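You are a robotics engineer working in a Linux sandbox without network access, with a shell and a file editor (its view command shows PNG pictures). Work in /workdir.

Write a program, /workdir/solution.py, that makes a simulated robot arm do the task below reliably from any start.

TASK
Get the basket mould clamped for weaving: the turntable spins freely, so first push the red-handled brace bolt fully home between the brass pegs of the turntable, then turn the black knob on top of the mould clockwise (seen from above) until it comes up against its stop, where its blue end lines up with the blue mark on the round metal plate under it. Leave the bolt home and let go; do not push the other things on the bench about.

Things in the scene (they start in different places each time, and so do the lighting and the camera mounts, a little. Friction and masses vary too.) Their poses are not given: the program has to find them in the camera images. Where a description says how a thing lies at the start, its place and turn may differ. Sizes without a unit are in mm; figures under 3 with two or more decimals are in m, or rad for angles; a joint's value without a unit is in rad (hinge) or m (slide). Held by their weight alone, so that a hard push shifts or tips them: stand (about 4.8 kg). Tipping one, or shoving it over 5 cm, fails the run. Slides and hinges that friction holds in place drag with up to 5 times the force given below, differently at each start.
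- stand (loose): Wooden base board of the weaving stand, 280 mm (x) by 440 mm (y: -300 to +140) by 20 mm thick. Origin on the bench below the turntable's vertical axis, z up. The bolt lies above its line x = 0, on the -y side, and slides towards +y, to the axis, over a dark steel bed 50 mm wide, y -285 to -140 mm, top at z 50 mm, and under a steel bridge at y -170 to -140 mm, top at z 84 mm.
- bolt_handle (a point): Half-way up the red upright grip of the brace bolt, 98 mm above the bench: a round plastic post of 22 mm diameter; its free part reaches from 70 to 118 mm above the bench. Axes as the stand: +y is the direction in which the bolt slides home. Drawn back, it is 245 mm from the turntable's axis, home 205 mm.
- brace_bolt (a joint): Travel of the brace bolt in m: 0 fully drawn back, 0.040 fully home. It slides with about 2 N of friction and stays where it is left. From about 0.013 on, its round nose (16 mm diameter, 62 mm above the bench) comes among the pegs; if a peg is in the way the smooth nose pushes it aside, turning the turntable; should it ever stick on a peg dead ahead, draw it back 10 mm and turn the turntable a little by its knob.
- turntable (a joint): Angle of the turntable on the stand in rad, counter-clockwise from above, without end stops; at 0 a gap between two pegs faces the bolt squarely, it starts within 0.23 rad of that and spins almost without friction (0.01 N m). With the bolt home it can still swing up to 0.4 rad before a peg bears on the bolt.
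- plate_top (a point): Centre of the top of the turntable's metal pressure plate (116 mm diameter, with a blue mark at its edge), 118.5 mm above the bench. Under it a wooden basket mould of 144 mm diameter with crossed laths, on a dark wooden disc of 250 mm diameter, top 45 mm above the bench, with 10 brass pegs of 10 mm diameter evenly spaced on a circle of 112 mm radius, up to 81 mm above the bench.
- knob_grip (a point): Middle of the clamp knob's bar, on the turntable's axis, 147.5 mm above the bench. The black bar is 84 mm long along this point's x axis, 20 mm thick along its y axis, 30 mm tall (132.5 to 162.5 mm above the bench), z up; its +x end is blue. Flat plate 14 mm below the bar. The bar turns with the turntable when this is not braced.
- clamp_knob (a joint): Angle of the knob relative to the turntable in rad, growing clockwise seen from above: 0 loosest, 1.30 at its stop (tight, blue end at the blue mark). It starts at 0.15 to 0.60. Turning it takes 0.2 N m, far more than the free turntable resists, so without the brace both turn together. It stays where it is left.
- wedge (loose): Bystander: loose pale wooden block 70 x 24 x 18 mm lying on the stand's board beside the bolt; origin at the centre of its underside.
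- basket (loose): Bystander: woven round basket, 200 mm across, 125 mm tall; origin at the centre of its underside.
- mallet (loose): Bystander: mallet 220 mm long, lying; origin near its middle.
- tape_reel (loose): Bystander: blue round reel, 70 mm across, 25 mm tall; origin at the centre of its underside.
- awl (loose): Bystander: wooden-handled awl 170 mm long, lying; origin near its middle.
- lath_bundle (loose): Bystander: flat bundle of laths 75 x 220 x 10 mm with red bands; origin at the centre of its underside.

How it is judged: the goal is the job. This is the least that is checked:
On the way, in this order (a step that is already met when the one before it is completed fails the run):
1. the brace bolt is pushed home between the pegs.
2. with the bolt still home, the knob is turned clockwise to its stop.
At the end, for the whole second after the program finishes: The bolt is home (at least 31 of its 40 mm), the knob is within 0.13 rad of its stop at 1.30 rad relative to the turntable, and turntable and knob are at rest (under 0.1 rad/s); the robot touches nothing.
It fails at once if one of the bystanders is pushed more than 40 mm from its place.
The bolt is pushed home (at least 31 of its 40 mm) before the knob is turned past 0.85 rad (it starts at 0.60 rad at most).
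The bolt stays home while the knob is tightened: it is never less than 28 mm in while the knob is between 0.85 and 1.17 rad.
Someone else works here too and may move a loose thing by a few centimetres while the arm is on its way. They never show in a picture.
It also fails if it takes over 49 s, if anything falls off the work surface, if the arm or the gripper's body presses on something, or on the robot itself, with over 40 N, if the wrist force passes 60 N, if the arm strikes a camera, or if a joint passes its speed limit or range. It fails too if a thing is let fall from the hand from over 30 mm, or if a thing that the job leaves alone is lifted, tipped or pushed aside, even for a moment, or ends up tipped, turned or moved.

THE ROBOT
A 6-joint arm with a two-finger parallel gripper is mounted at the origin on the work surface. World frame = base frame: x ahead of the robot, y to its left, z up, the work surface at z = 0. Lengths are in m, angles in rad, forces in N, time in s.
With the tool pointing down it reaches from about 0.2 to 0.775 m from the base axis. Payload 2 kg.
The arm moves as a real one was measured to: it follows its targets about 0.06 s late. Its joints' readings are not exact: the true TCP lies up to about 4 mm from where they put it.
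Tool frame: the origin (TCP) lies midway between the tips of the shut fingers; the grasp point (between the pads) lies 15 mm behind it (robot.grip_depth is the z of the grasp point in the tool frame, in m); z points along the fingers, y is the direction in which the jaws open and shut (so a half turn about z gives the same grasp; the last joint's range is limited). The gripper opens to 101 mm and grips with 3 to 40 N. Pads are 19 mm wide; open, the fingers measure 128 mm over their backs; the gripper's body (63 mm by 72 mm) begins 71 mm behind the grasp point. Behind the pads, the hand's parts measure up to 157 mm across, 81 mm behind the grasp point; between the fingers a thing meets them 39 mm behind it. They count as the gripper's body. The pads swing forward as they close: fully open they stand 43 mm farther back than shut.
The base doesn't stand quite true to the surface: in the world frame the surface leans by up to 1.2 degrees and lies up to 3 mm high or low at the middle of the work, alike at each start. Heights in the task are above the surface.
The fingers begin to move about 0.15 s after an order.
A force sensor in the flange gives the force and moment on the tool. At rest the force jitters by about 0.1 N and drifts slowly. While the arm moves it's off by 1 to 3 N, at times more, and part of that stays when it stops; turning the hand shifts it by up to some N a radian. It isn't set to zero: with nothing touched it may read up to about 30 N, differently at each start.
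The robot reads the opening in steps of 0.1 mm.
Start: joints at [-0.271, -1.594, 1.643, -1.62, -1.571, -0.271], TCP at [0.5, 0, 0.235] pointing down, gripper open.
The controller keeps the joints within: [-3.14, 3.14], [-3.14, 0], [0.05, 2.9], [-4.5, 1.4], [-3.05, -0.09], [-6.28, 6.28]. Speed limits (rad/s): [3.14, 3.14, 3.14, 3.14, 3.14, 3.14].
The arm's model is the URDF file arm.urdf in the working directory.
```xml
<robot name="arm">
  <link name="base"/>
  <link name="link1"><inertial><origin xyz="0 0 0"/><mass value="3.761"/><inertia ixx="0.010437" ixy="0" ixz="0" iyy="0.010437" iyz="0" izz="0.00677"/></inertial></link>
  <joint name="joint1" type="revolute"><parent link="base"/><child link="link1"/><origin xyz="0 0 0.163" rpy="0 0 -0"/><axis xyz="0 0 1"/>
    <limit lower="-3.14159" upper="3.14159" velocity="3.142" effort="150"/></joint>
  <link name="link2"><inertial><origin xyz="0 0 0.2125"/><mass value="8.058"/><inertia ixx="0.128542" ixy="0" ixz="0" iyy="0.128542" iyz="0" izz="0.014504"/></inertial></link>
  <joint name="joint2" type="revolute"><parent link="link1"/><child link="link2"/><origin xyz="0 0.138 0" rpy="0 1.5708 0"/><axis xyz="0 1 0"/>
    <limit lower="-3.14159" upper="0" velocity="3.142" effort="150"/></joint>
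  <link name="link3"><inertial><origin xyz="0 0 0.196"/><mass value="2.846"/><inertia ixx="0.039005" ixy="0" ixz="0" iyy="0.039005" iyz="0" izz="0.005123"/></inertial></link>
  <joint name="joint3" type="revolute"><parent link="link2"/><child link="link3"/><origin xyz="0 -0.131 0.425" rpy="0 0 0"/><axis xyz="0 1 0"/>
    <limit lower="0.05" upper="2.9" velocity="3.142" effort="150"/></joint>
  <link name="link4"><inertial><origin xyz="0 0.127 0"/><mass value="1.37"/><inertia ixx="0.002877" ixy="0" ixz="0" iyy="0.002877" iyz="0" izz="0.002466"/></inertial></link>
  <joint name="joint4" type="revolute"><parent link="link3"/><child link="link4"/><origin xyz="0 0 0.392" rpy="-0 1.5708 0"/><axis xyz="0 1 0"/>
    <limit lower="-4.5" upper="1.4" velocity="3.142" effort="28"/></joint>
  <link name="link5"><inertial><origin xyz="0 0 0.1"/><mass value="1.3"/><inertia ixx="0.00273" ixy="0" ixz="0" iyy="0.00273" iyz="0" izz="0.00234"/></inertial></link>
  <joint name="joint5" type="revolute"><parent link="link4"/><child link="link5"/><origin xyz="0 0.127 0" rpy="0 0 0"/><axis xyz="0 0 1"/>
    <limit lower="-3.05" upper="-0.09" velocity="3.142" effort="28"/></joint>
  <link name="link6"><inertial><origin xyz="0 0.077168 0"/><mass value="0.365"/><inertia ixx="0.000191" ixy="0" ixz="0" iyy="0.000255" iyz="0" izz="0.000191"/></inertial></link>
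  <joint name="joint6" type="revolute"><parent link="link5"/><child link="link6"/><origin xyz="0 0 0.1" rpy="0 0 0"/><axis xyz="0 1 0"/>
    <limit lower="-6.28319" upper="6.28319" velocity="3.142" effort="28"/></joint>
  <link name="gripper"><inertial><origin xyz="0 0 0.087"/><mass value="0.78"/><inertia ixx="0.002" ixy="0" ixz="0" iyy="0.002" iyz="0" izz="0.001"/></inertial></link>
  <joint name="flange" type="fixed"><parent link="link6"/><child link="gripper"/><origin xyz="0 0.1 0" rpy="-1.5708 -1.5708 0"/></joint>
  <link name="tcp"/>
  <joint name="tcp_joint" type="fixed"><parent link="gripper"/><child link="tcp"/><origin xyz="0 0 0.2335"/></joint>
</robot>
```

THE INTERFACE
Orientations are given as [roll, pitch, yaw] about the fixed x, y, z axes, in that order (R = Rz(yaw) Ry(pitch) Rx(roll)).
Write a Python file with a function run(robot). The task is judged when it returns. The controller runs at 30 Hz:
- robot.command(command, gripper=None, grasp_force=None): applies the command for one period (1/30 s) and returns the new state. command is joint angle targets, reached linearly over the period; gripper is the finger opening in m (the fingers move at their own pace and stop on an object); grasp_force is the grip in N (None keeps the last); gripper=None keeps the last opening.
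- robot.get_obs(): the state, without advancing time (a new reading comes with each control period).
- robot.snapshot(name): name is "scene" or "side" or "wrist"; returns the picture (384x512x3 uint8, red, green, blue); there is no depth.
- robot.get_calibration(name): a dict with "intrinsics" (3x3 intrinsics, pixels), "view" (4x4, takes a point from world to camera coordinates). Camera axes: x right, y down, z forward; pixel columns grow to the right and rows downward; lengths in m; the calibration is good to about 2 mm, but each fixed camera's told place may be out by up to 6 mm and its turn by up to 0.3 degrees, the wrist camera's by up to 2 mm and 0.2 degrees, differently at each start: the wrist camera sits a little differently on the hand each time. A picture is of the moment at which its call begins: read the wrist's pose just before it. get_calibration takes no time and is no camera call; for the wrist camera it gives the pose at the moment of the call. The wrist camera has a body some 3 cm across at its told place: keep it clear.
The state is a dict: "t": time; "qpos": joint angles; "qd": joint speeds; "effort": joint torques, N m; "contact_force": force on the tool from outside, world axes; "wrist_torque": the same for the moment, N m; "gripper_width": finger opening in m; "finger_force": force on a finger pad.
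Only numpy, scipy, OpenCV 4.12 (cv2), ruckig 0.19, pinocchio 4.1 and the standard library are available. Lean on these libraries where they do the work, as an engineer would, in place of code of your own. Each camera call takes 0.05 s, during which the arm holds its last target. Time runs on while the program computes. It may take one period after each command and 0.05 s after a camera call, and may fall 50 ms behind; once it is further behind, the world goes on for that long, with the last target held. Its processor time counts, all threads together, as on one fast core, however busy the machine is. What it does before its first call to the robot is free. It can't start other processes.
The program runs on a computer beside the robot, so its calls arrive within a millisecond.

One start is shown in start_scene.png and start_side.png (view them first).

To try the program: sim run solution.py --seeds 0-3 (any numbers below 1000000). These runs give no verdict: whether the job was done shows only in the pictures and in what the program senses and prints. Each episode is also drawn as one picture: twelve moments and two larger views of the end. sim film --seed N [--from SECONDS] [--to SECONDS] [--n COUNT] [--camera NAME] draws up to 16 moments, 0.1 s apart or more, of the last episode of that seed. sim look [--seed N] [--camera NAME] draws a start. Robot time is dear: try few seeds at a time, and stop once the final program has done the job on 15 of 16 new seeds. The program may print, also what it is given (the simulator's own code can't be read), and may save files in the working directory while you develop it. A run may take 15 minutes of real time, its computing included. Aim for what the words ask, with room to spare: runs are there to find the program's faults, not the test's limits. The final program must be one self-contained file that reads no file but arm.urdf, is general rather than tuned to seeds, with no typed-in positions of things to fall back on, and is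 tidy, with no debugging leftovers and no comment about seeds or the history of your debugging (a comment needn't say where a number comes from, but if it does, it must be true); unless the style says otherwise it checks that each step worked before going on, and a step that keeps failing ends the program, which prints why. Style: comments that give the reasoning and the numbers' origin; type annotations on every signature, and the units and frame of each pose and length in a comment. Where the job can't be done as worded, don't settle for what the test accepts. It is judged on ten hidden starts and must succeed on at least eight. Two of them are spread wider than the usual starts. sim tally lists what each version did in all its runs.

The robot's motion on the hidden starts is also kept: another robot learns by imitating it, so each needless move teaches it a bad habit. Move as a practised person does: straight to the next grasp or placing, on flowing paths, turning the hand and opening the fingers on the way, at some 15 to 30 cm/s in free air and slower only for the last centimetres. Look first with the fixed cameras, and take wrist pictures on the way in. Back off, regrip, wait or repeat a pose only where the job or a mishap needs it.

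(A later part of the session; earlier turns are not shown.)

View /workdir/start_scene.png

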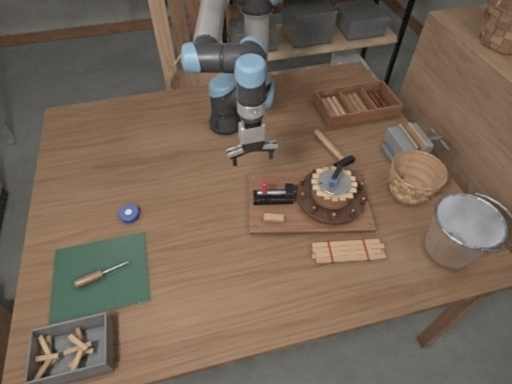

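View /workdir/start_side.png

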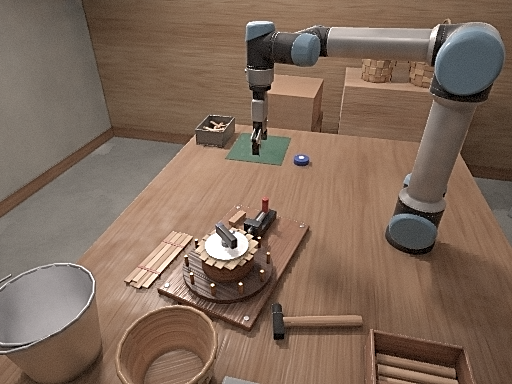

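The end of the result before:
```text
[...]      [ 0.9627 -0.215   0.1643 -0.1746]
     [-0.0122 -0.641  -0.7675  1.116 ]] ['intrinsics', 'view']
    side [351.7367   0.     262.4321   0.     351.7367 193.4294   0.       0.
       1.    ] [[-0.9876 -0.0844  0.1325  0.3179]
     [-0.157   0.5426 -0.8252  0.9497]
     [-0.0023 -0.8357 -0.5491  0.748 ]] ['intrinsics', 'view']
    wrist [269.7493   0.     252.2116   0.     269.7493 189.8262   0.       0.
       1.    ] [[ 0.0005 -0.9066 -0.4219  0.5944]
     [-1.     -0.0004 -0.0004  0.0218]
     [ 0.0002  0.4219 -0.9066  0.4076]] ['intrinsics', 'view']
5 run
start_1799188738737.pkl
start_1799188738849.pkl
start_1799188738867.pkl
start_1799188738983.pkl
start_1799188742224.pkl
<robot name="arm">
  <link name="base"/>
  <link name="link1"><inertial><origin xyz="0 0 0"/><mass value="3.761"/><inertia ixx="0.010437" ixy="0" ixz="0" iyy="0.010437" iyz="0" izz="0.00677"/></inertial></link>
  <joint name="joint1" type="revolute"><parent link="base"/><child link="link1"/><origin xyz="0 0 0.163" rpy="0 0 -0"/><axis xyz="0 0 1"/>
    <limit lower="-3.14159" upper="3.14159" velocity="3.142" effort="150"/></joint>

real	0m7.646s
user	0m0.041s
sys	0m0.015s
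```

```bash
cd /workdir; cat > v1.py <<'E'
import pickle,glob,cv2,numpy as np
def rect(im,c,z,x0,y0,n,res):
    P=np.array(c['intrinsics'])@np.array(c['view'])[:3]
    H=P@np.array([[res,0,x0],[0,res,y0],[0,0,z],[0,0,1]])
    return cv2.warpPerspective(im,H,(n,n),flags=cv2.INTER_LINEAR|cv2.WARP_INVERSE_MAP)
rows=[]
for f in sorted(glob.glob('data/start*')):
    d=pickle.load(open(f,'rb'))
    rows.append(np.vstack([rect(*d[n],.1185,.3,-.25,370,.0015) for n in('scene','side','wrist')]))
cv2.imwrite('/tmp/a.png',np.hstack(rows)[...,::-1])
E
python3 v1.py
```

View /tmp/a.png

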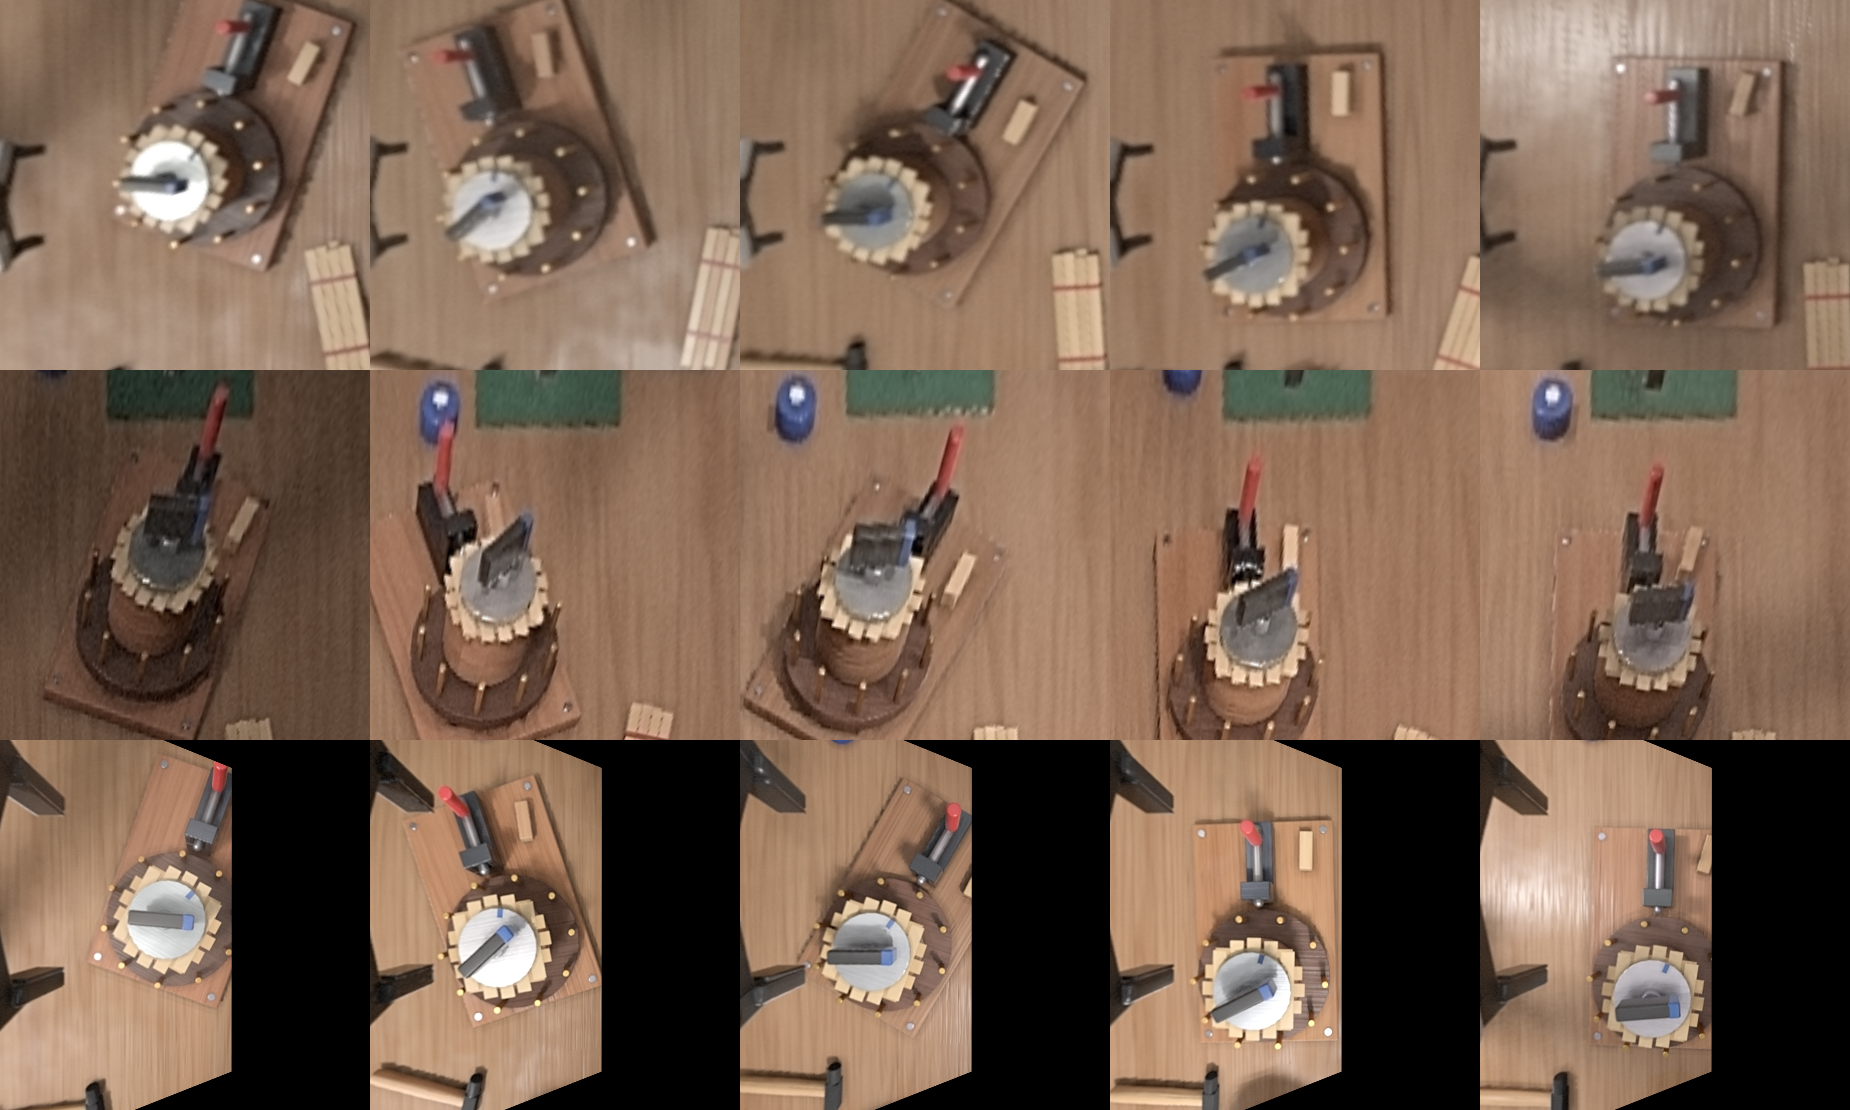

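```bash
cd /workdir; cat > v2.py <<'E'
import cv2,numpy as np
rows=[]
for i in (2,5,19,11,14,17):
    im=cv2.imread(f'pics/look_{i}.png').astype(np.float32);b,g,r=cv2.split(im)
    w=(r-b)/(r+b+10); red=(r-2*g+b)/(r+g+b+15)
    rows.append(np.hstack([cv2.applyColorMap(np.clip(x,0,255).astype(np.uint8),cv2.COLORMAP_JET) for x in (128+w*256,128+red*512)]))
cv2.imwrite('/tmp/a.png',np.hstack([np.vstack(rows[:3]),np.vstack(rows[3:])]))
im=cv2.imread('pics/look_11.png');im2=cv2.imread('pics/look_13.png')
cv2.imwrite('/tmp/b.png',np.hstack([cv2.resize(im[20:200,170:350],None,fx=4,fy=4,interpolation=0),cv2.resize(im2[0:180,290:470],None,fx=4,fy=4,interpolation=0)]))
for n,p in dict(blue=(78,251),mark=(76,294),bar=(120,255),plate=(110,220),lath=(100,190),table=(200,400),red=(22,490)).items(): print(n,im[p][::-1])
E
python3 v2.py
```

View /tmp/a.png

View /tmp/b.png

```text
blue [126 146 197]
mark [132 146 187]
bar [128 126 125]
plate [225 227 226]
lath [235 205 168]
table [140 108  82]
red [171  61  59]
```

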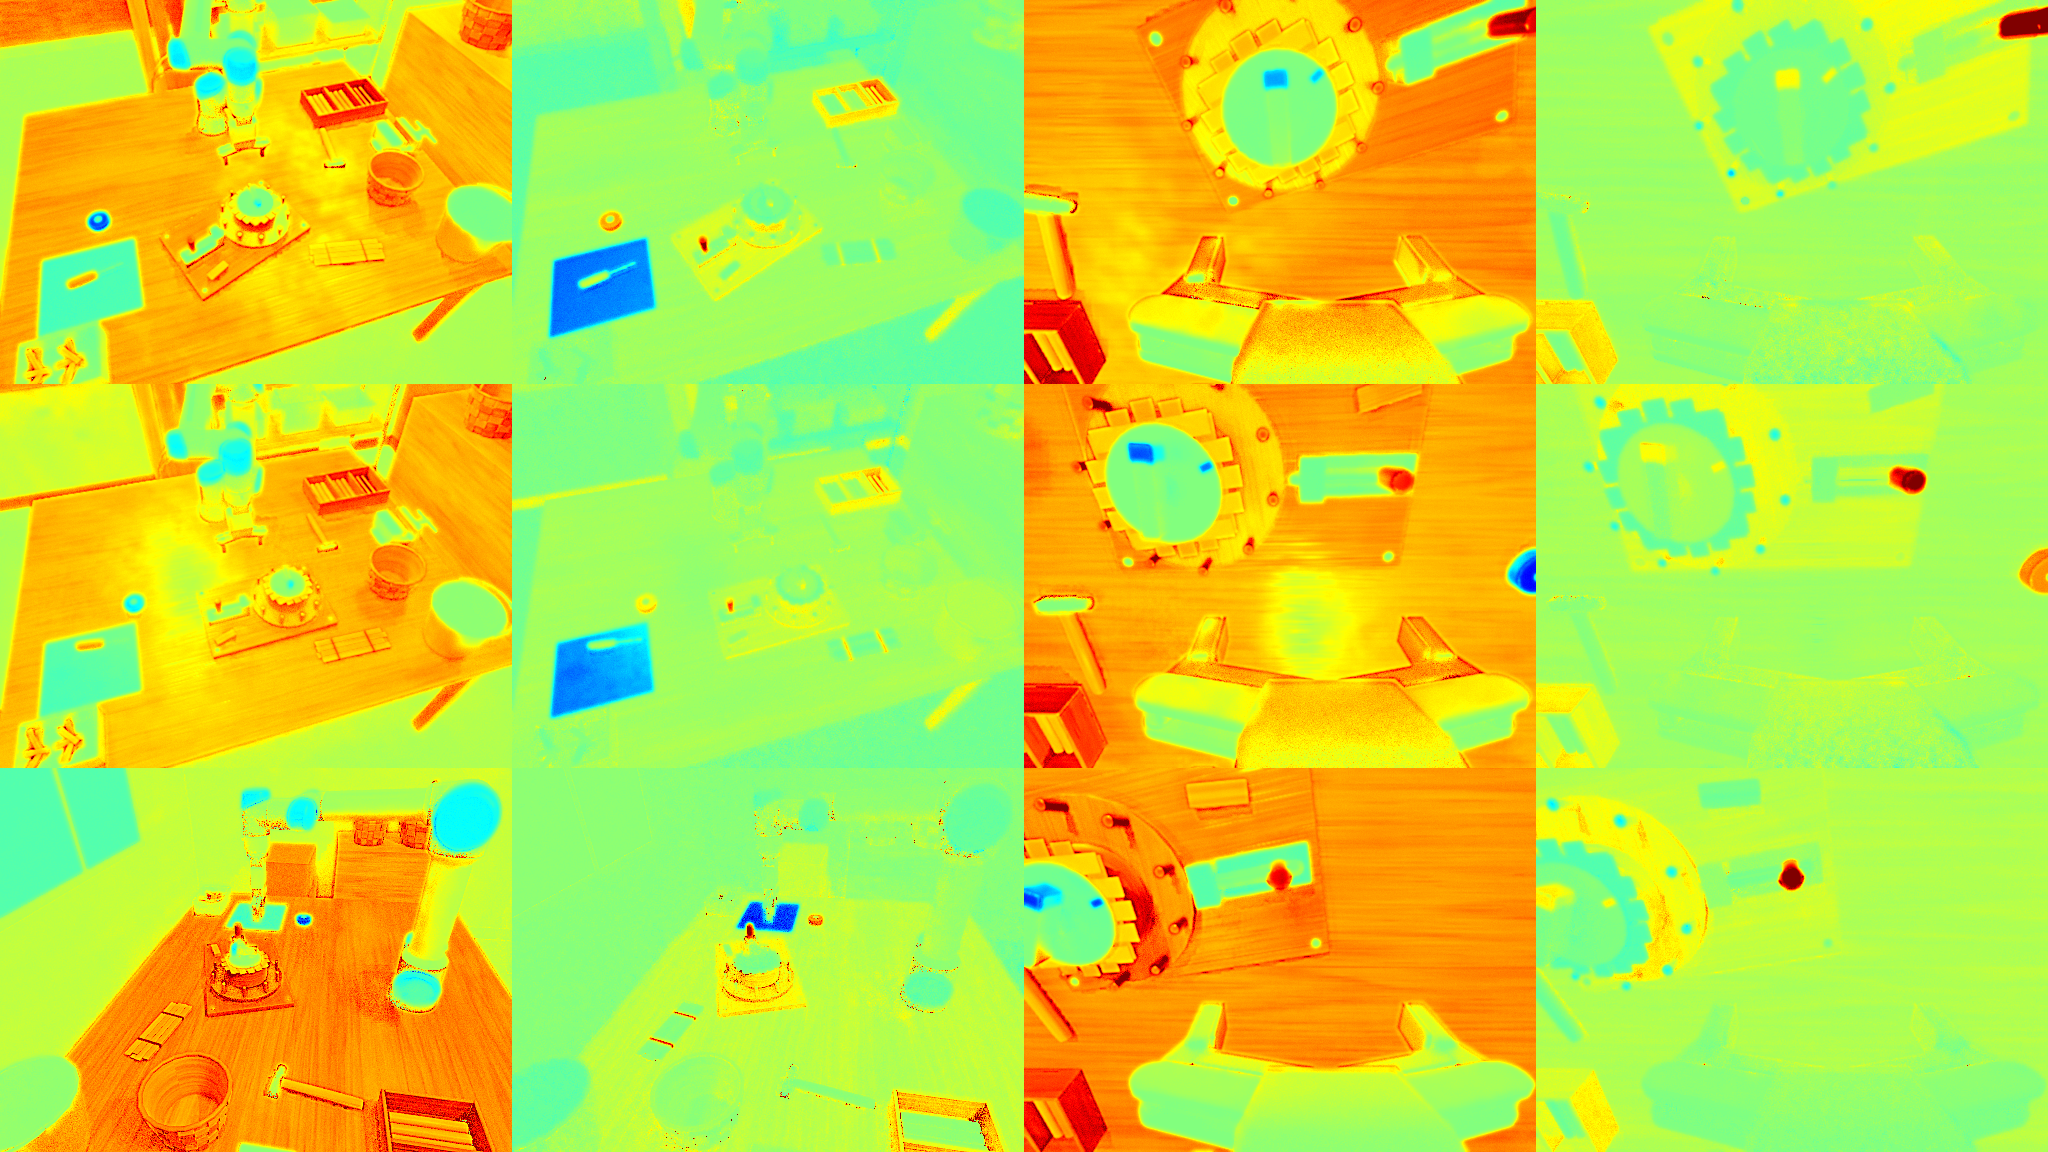

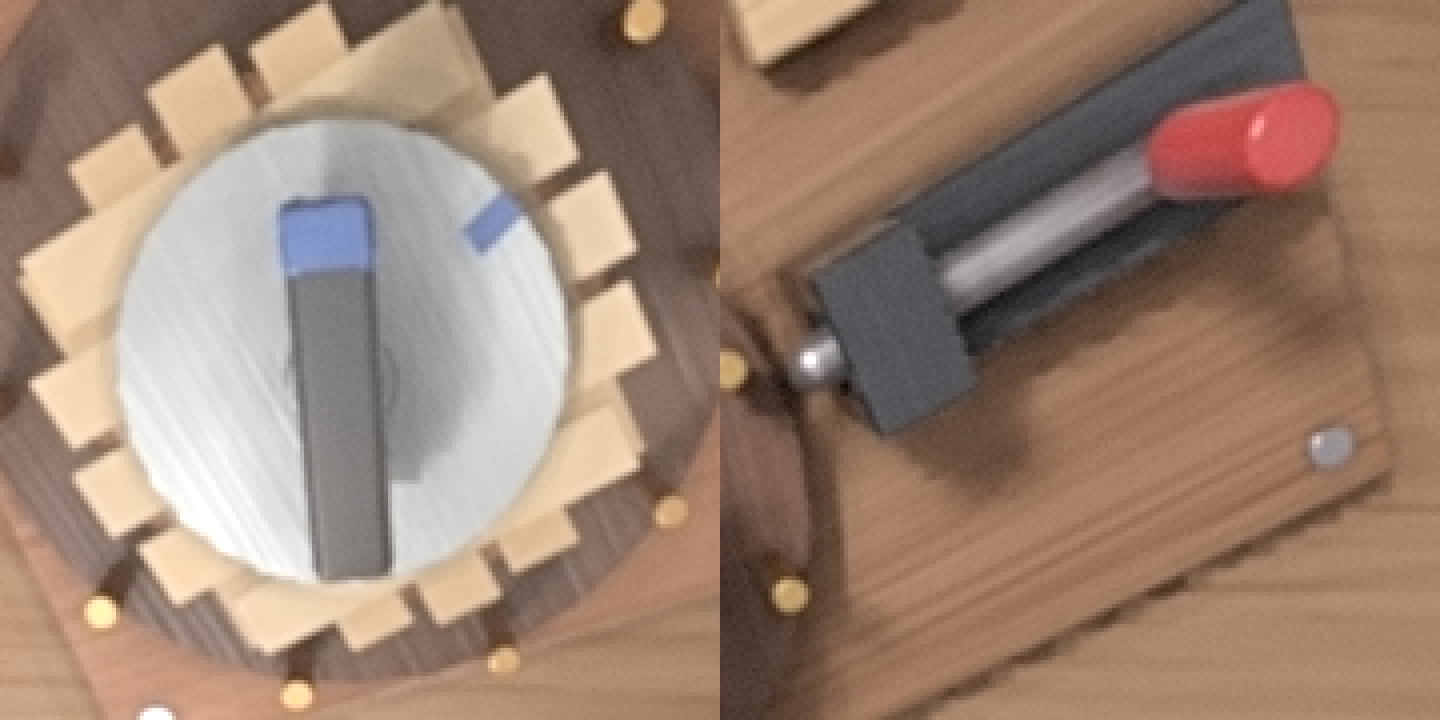

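```bash
cd /workdir; cat > solution.py <<'E'
"""Clamp the basket mould: slide the brace bolt home, then turn the knob to its stop.

The fixed cameras find the stand and wrist pictures taken on the way in refine it. The
hand points down throughout. Both end stops are found by touch and confirmed by sight.

Units are m, rad, s, N and N m. Positions are in the world (robot base) frame unless a
comment says otherwise. A "height" is measured from the bench. A "heading" is an angle
about world z, counter-clockwise from world x. A hand "pose" is [x, y, z, heading] of
the TCP, the heading being that of the hand's camera side; the jaws close across it.
"""
from __future__ import annotations

from dataclasses import dataclass
from typing import Any

import cv2
import numpy as np
import pinocchio as pin
from ruckig import InputParameter, OutputParameter, Result, Ruckig, Synchronization
from scipy.optimize import least_squares

Array = np.ndarray

# The stand, from the task description (m; *_Z are heights above the bench).
PLATE_Z = 0.1185
PLATE_RADIUS = 0.058
HANDLE_RADIUS = 0.011
HANDLE_Z = (0.070, 0.118)       # the free part of the red post
HANDLE_BACK = 0.245             # handle to turntable axis, bolt drawn back
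HANDLE_HOME = 0.205             # the same, bolt home
BAR_Z = (0.1325, 0.1625)
BAR_HALF_LENGTH = 0.042
BAR_HALF_WIDTH = 0.010
PEG_PITCH = 2 * np.pi / 10      # rad
REACH = 0.775                   # of the arm from its base axis, tool down

# Read off wrist pictures (m): from, to along a radius of the turntable.
BLUE_END_SPAN = (0.028, BAR_HALF_LENGTH)
MARK_SPAN = (0.045, 0.056)
MARK_HALF_WIDTH = 0.004


class StepFailed(Exception):
    """A step did not work; the message says why."""


def direction(heading: float) -> Array:
    """Unit vector (world x, y) of a heading."""
    return np.array([np.cos(heading), np.sin(heading)])


def wrap(angle: float) -> float:
    """The same angle within -pi..pi."""
    return float((angle + np.pi) % (2 * np.pi) - np.pi)


def ramp(value: Array, zero: float, one: float) -> Array:
    """Soft threshold: 0 at `zero`, 1 at `one`, clipped beyond them."""
    return np.clip((value - zero) / (one - zero), 0.0, 1.0)


# --------------------------------------------------------------------------- seeing

@dataclass
class Stand:
    """What is known of the stand."""

    axis: Array         # turntable axis, world x, y (m)
    handle: Array       # bolt handle, world x, y (m)
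    bench: float = 0.0  # world z of the bench under the stand (m)

    @property
    def heading(self) -> float:
        """Heading of the stand's x axis; the bolt slides along its y axis."""
        dx, dy = self.axis - self.handle
        return float(np.arctan2(-dx, dy))

    @property
    def bolt_to_go(self) -> float:
        """Travel (m) that the bolt still has before it."""
        return float(np.linalg.norm(self.axis - self.handle)) - HANDLE_HOME


@dataclass
class Grid:
    """A square, level search area; columns run along world x, rows along world y."""

    centre: Array   # world x, y (m)
    half: float     # half its side (m)
    cell: float     # side of a cell (m)

    @property
    def size(self) -> int:
        """Number of cells along a side."""
        return int(2 * self.half / self.cell) + 1

    def points(self) -> Array:
        """World x, y (m) of every cell."""
        steps = np.arange(self.size) * self.cell - self.half
        return self.centre + np.stack(np.meshgrid(steps, steps), axis=-1)

    def peak(self, score: Array) -> tuple[Array, float]:
        """World x, y (m) of the best cell, and its score."""
        _, best, _, cell = cv2.minMaxLoc(score)
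        return self.centre - self.half + np.array(cell) * self.cell, best

    def ring_mean(self, layer: Array, inner: float, outer: float) -> Array:
        """Mean of a layer between two radii (m) around every cell."""
        n = int(outer / self.cell)
        radius = np.hypot(*np.mgrid[-n:n + 1, -n:n + 1]) * self.cell
        kernel = ((radius >= inner) & (radius <= outer)).astype(np.float32)
        return cv2.filter2D(layer, -1, kernel / kernel.sum(), borderType=cv2.BORDER_CONSTANT)


class View:
    """One calibrated picture, as colour ratios, which hardly change with the light."""

    def __init__(self, robot: Any, camera: str) -> None:
        calibration = robot.get_calibration(camera)  # first: the wrist camera moves
        picture = robot.snapshot(camera)
        view = np.asarray(calibration["view"])
        self.projection = np.asarray(calibration["intrinsics"]) @ view[:3]
        self.eye = np.linalg.inv(view)[:3, 3]        # camera centre, world (m)
        r, g, b = cv2.split(picture.astype(np.float32))
        # In sample pictures warmth is about 0 on steel, 0.15 or more on wood and
        # about -0.2 on the blue parts. The added constants quieten dark pixels.
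        self.warmth = (r - b) / (r + b + 10)
        # Wood has green midway between red and blue, so it cancels here.
        self.red = ramp((r - 2 * g + b) / (r + g + b + 15), 0.06, 0.18) * (r > b)

    def pixels(self, points: Array) -> Array:
        """Pixel (column, row) of world points (m)."""
        image = points @ self.projection[:, :3].T + self.projection[:, 3]
        return (image[..., :2] / image[..., 2:]).astype(np.float32)

    def sample(self, layer: Array, points: Array) -> Array:
        """A layer's values at an n x m array of world points (m); NaN out of frame."""
        return cv2.remap(layer, self.pixels(points), None, cv2.INTER_LINEAR,
                         borderValue=np.nan)

    def from_above(self, layer: Array, grid: Grid, z: float) -> Array:
        """A layer cast on the grid at world z (m); 0 out of frame."""
        x0, y0 = grid.centre - grid.half
        to_world = np.array([[grid.cell, 0, x0], [0, grid.cell, y0], [0, 0, z], [0, 0, 1]])
        return cv2.warpPerspective(layer, self.projection @ to_world, (grid.size,) * 2,
                                   flags=cv2.INTER_LINEAR | cv2.WARP_INVERSE_MAP)


def plate_score(view: View, grid: Grid, bench: float) -> Array:
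    """How like a grey disc ringed by wooden laths each cell looks, up to 1."""
    wood = view.from_above(ramp(view.warmth, 0.04, 0.16) - 0.5, grid, bench + PLATE_Z)
    return (grid.ring_mean(wood, PLATE_RADIUS, PLATE_RADIUS + 0.014)
            - grid.ring_mean(wood, 0.0, PLATE_RADIUS))


def handle_score(view: View, grid: Grid, bench: float) -> Array:
    """The share of a post standing on each cell that would look red."""
    slices = [view.from_above(view.red, grid, bench + z) for z in np.linspace(*HANDLE_Z, 4)]
    return grid.ring_mean(np.mean(slices, axis=0), 0.0, HANDLE_RADIUS + 0.001)


def find_stand(robot: Any) -> Stand:
    """Search the arm's reach, with both fixed cameras, for a handle and plate that fit."""
    grid = Grid(np.array([REACH * 2 / 3, 0.0]), 0.6, 0.004)
    plates, handles = np.zeros((2, grid.size, grid.size), np.float32)
    for camera in ("scene", "side"):
        view = View(robot, camera)
        plates += plate_score(view, grid, 0.0) / 2
        handles += handle_score(view, grid, 0.0) / 2
    points = grid.points()
    slack = 0.015  # m, for the fixed cameras' mounting errors
    best, best_score = None, 0.04  # a clear view of the stand scores about 0.5
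    for _ in range(4):  # the reddest few places: other things on the bench are red too
        handle, redness = grid.peak(handles)
        distance = np.hypot(points[..., 0] - handle[0], points[..., 1] - handle[1])
        fits = (distance > HANDLE_HOME - slack) & (distance < HANDLE_BACK + slack)
        axis, likeness = grid.peak(plates * fits)
        if redness * likeness ** 2 > best_score:
            best, best_score = Stand(axis, handle), redness * likeness ** 2
        handles[distance < 0.05] = 0.0
    if best is None:
        raise StepFailed("the fixed cameras do not show the stand")
    return best


def find_handle(view: View, stand: Stand) -> Array | None:
    """World x, y (m) of the handle in a wrist picture, if it is near where it was."""
    grid = Grid(stand.handle, 0.09, 0.001)
    handle, share = grid.peak(handle_score(view, grid, stand.bench))
    return handle if share > 0.5 else None


def find_plate(view: View, stand: Stand) -> Array | None:
    """World x, y, z (m) of the plate's centre in a wrist picture, fitted to its rim."""
    grid = Grid(stand.axis, 0.15, 0.002)
    centre, likeness = grid.peak(plate_score(view, grid, stand.bench))
    if likeness < 0.25:
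        return None
    # Along each spoke the rim is the steepest change from steel to wood.
    z = stand.bench + PLATE_Z
    spokes = direction(np.linspace(0, 2 * np.pi, 90, endpoint=False)).T
    radii = PLATE_RADIUS + np.arange(-0.009, 0.009, 0.00025)
    xy = centre + spokes[:, None] * radii[:, None]
    profiles = view.sample(np.clip(view.warmth, -0.03, 0.16),
                           np.dstack([xy, np.full(xy.shape[:2], z)]))
    slope = np.gradient(cv2.GaussianBlur(profiles, (15, 1), 3), axis=1)
    seen = np.isfinite(profiles).all(axis=1) & (profiles[:, -1] - profiles[:, 0] > 0.06)
    rim = centre + spokes[seen] * radii[slope[seen].argmax(axis=1), None]
    if len(rim) < 0.3 * len(spokes):
        return None
    # Only a nearly whole rim tells its apparent radius, and with that its distance.
    whole = len(rim) > 0.8 * len(spokes)

    def misfit(circle: Array) -> Array:
        return np.linalg.norm(rim - circle[:2], axis=1) - (circle[2] if whole else PLATE_RADIUS)

    fit = least_squares(misfit, np.append(centre, PLATE_RADIUS) if whole else centre,
                        loss="cauchy", f_scale=0.0005, x_scale=0.001, gtol=None, max_nfev=20)
    if np.mean(np.abs(fit.fun) < 0.0015) < 0.6:
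        return None
    scale = PLATE_RADIUS / fit.x[2] if whole else 1.0
    return view.eye + scale * (np.append(fit.x[:2], z) - view.eye)


def turned_box(stand: Stand, span: tuple[float, float], half_width: float,
               heights: tuple[float, ...], headings: Array) -> Array:
    """World points (m) filling a box that lies along a turntable radius, per heading."""
    along, across, z = (a.ravel() for a in np.meshgrid(
        np.linspace(*span, 4), np.linspace(-half_width, half_width, 11), heights))
    cos, sin = direction(headings)[..., None]
    return np.stack(np.broadcast_arrays(stand.axis[0] + cos * along - sin * across,
                                        stand.axis[1] + sin * along + cos * across,
                                        stand.bench + z), axis=-1)


def find_knob(view: View, stand: Stand) -> tuple[float | None, float | None]:
    """Headings of the knob's blue end and of the blue mark; None for one not seen."""
    headings = np.linspace(-np.pi, np.pi, 720, endpoint=False)
    ends = turned_box(stand, BLUE_END_SPAN, BAR_HALF_WIDTH, BAR_Z, headings)
    marks = turned_box(stand, MARK_SPAN, MARK_HALF_WIDTH, (PLATE_Z,), headings)
    # Blue is judged against the bare plate, which takes on the colour of the light.
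    steel = float(np.median(np.nan_to_num(view.sample(view.warmth, marks))))
    blue = ramp(steel - view.warmth, 0.03, 0.12)

    def bluest(boxes: Array) -> float | None:
        share = np.nan_to_num(view.sample(blue, boxes)).mean(axis=1)
        if share.max() < 0.3:
            return None
        x, y = direction(headings) @ np.maximum(share - 0.85 * share.max(), 0.0)
        return float(np.arctan2(y, x))

    end = bluest(ends)
    if end is None:
        return None, None
    # Seen at a slant the blue end can cover the plate's edge and pass for the mark.
    bar = turned_box(stand, (0.0, BAR_HALF_LENGTH + 0.003), BAR_HALF_WIDTH + 0.003,
                     BAR_Z, np.array([end]))
    cv2.fillConvexPoly(blue, cv2.convexHull(np.rint(view.pixels(bar[0])).astype(np.int32)), 0.0)
    return end, bluest(marks)
E
cat > t1.py <<'E'
import pickle,glob,time,numpy as np,cv2
from solution import *
cv2.setNumThreads(1)
np.set_printoptions(precision=4,suppress=True)
class F:
    def __init__(s,d): s.d=d
    def get_calibration(s,n): return s.d[n][1]
    def snapshot(s,n): return s.d[n][0]
for f in sorted(glob.glob('data/start*')):
    r=F(pickle.load(open(f,'rb')))
    t=time.time();s=find_stand(r);t1=time.time();v=View(r,'wrist');h=find_handle(v,s);p=find_plate(v,s);t2=time.time()
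    print(s,round(s.bolt_to_go,4)); s.axis=p[:2];s.bench=p[2]-PLATE_Z;s.handle=find_handle(v,s);t3=time.time();k=find_knob(v,s)
    print(s,round(s.bolt_to_go,4),np.array([s.heading,*k,1.3-(k[0]-k[1]),k[1]-s.heading+1.3]),np.array([t1-t,t2-t1,time.time()-t3]));print()
m=pin.buildModelFromUrdf('arm.urdf');d=m.createData();pin.framesForwardKinematics(m,d,r.d['obs']['qpos']);print(d.oMf[m.getFrameId('tcp')])
E
OMP_NUM_THREADS=1 python3 t1.py
```

```text
Stand(axis=array([0.5527, 0.02  ]), handle=array([ 0.6327, -0.208 ]), bench=0.0) 0.0366
Stand(axis=array([0.5496, 0.0189]), handle=array([ 0.6307, -0.21  ]), bench=np.float64(0.005327486488708233)) 0.0379 [ 0.3405  0.1102 -0.8004  0.3894  0.1591] [0.0722 0.0202 0.0105]

Stand(axis=array([0.4887, 0.068 ]), handle=array([ 0.4127, -0.164 ]), bench=0.0) 0.0391
Stand(axis=array([0.4922, 0.0599]), handle=array([ 0.4157, -0.168 ]), bench=np.float64(0.0047105007179992775)) 0.0354 [-0.3239 -0.7894 -1.497   0.5924  0.1269] [0.0619 0.0179 0.0097]

Stand(axis=array([0.5007, 0.068 ]), handle=array([ 0.6207, -0.144 ]), bench=0.0) 0.0386
Stand(axis=array([0.497 , 0.0663]), handle=array([ 0.6207, -0.145 ]), bench=np.float64(0.0029170694265746033)) 0.0399 [ 0.5295  0.076  -0.9669  0.2571 -0.1964] [0.0554 0.0174 0.0105]

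Stand(axis=array([0.5167, 0.136 ]), handle=array([ 0.5167, -0.112 ]), bench=0.0) 0.043
Stand(axis=array([0.5126, 0.1253]), handle=array([ 0.5057, -0.12  ]), bench=np.float64(0.002179522287018787)) 0.0404 [-0.0282 -0.4153 -1.2912  0.4241  0.037 ] [0.0571 0.0167 0.0101]

Stand(axis=array([0.5527, 0.14  ]), handle=array([ 0.5647, -0.104 ]), bench=0.0) 0.0393
Stand(axis=array([0.5573, 0.1367]), handle=array([ 0.5637, -0.108 ]), bench=np.float64(0.0017313849375604207)) 0.0397 [ 0.0258  0.0314 -1.1403  0.1283  0.1338] [0.0567 0.0176 0.0106]

  R =
           1  1.56726e-05 -4.75518e-05
 1.56735e-05           -1  1.81964e-05
-4.75515e-05 -1.81972e-05           -1
  p =   0.499983 1.7129e-05   0.234975
```

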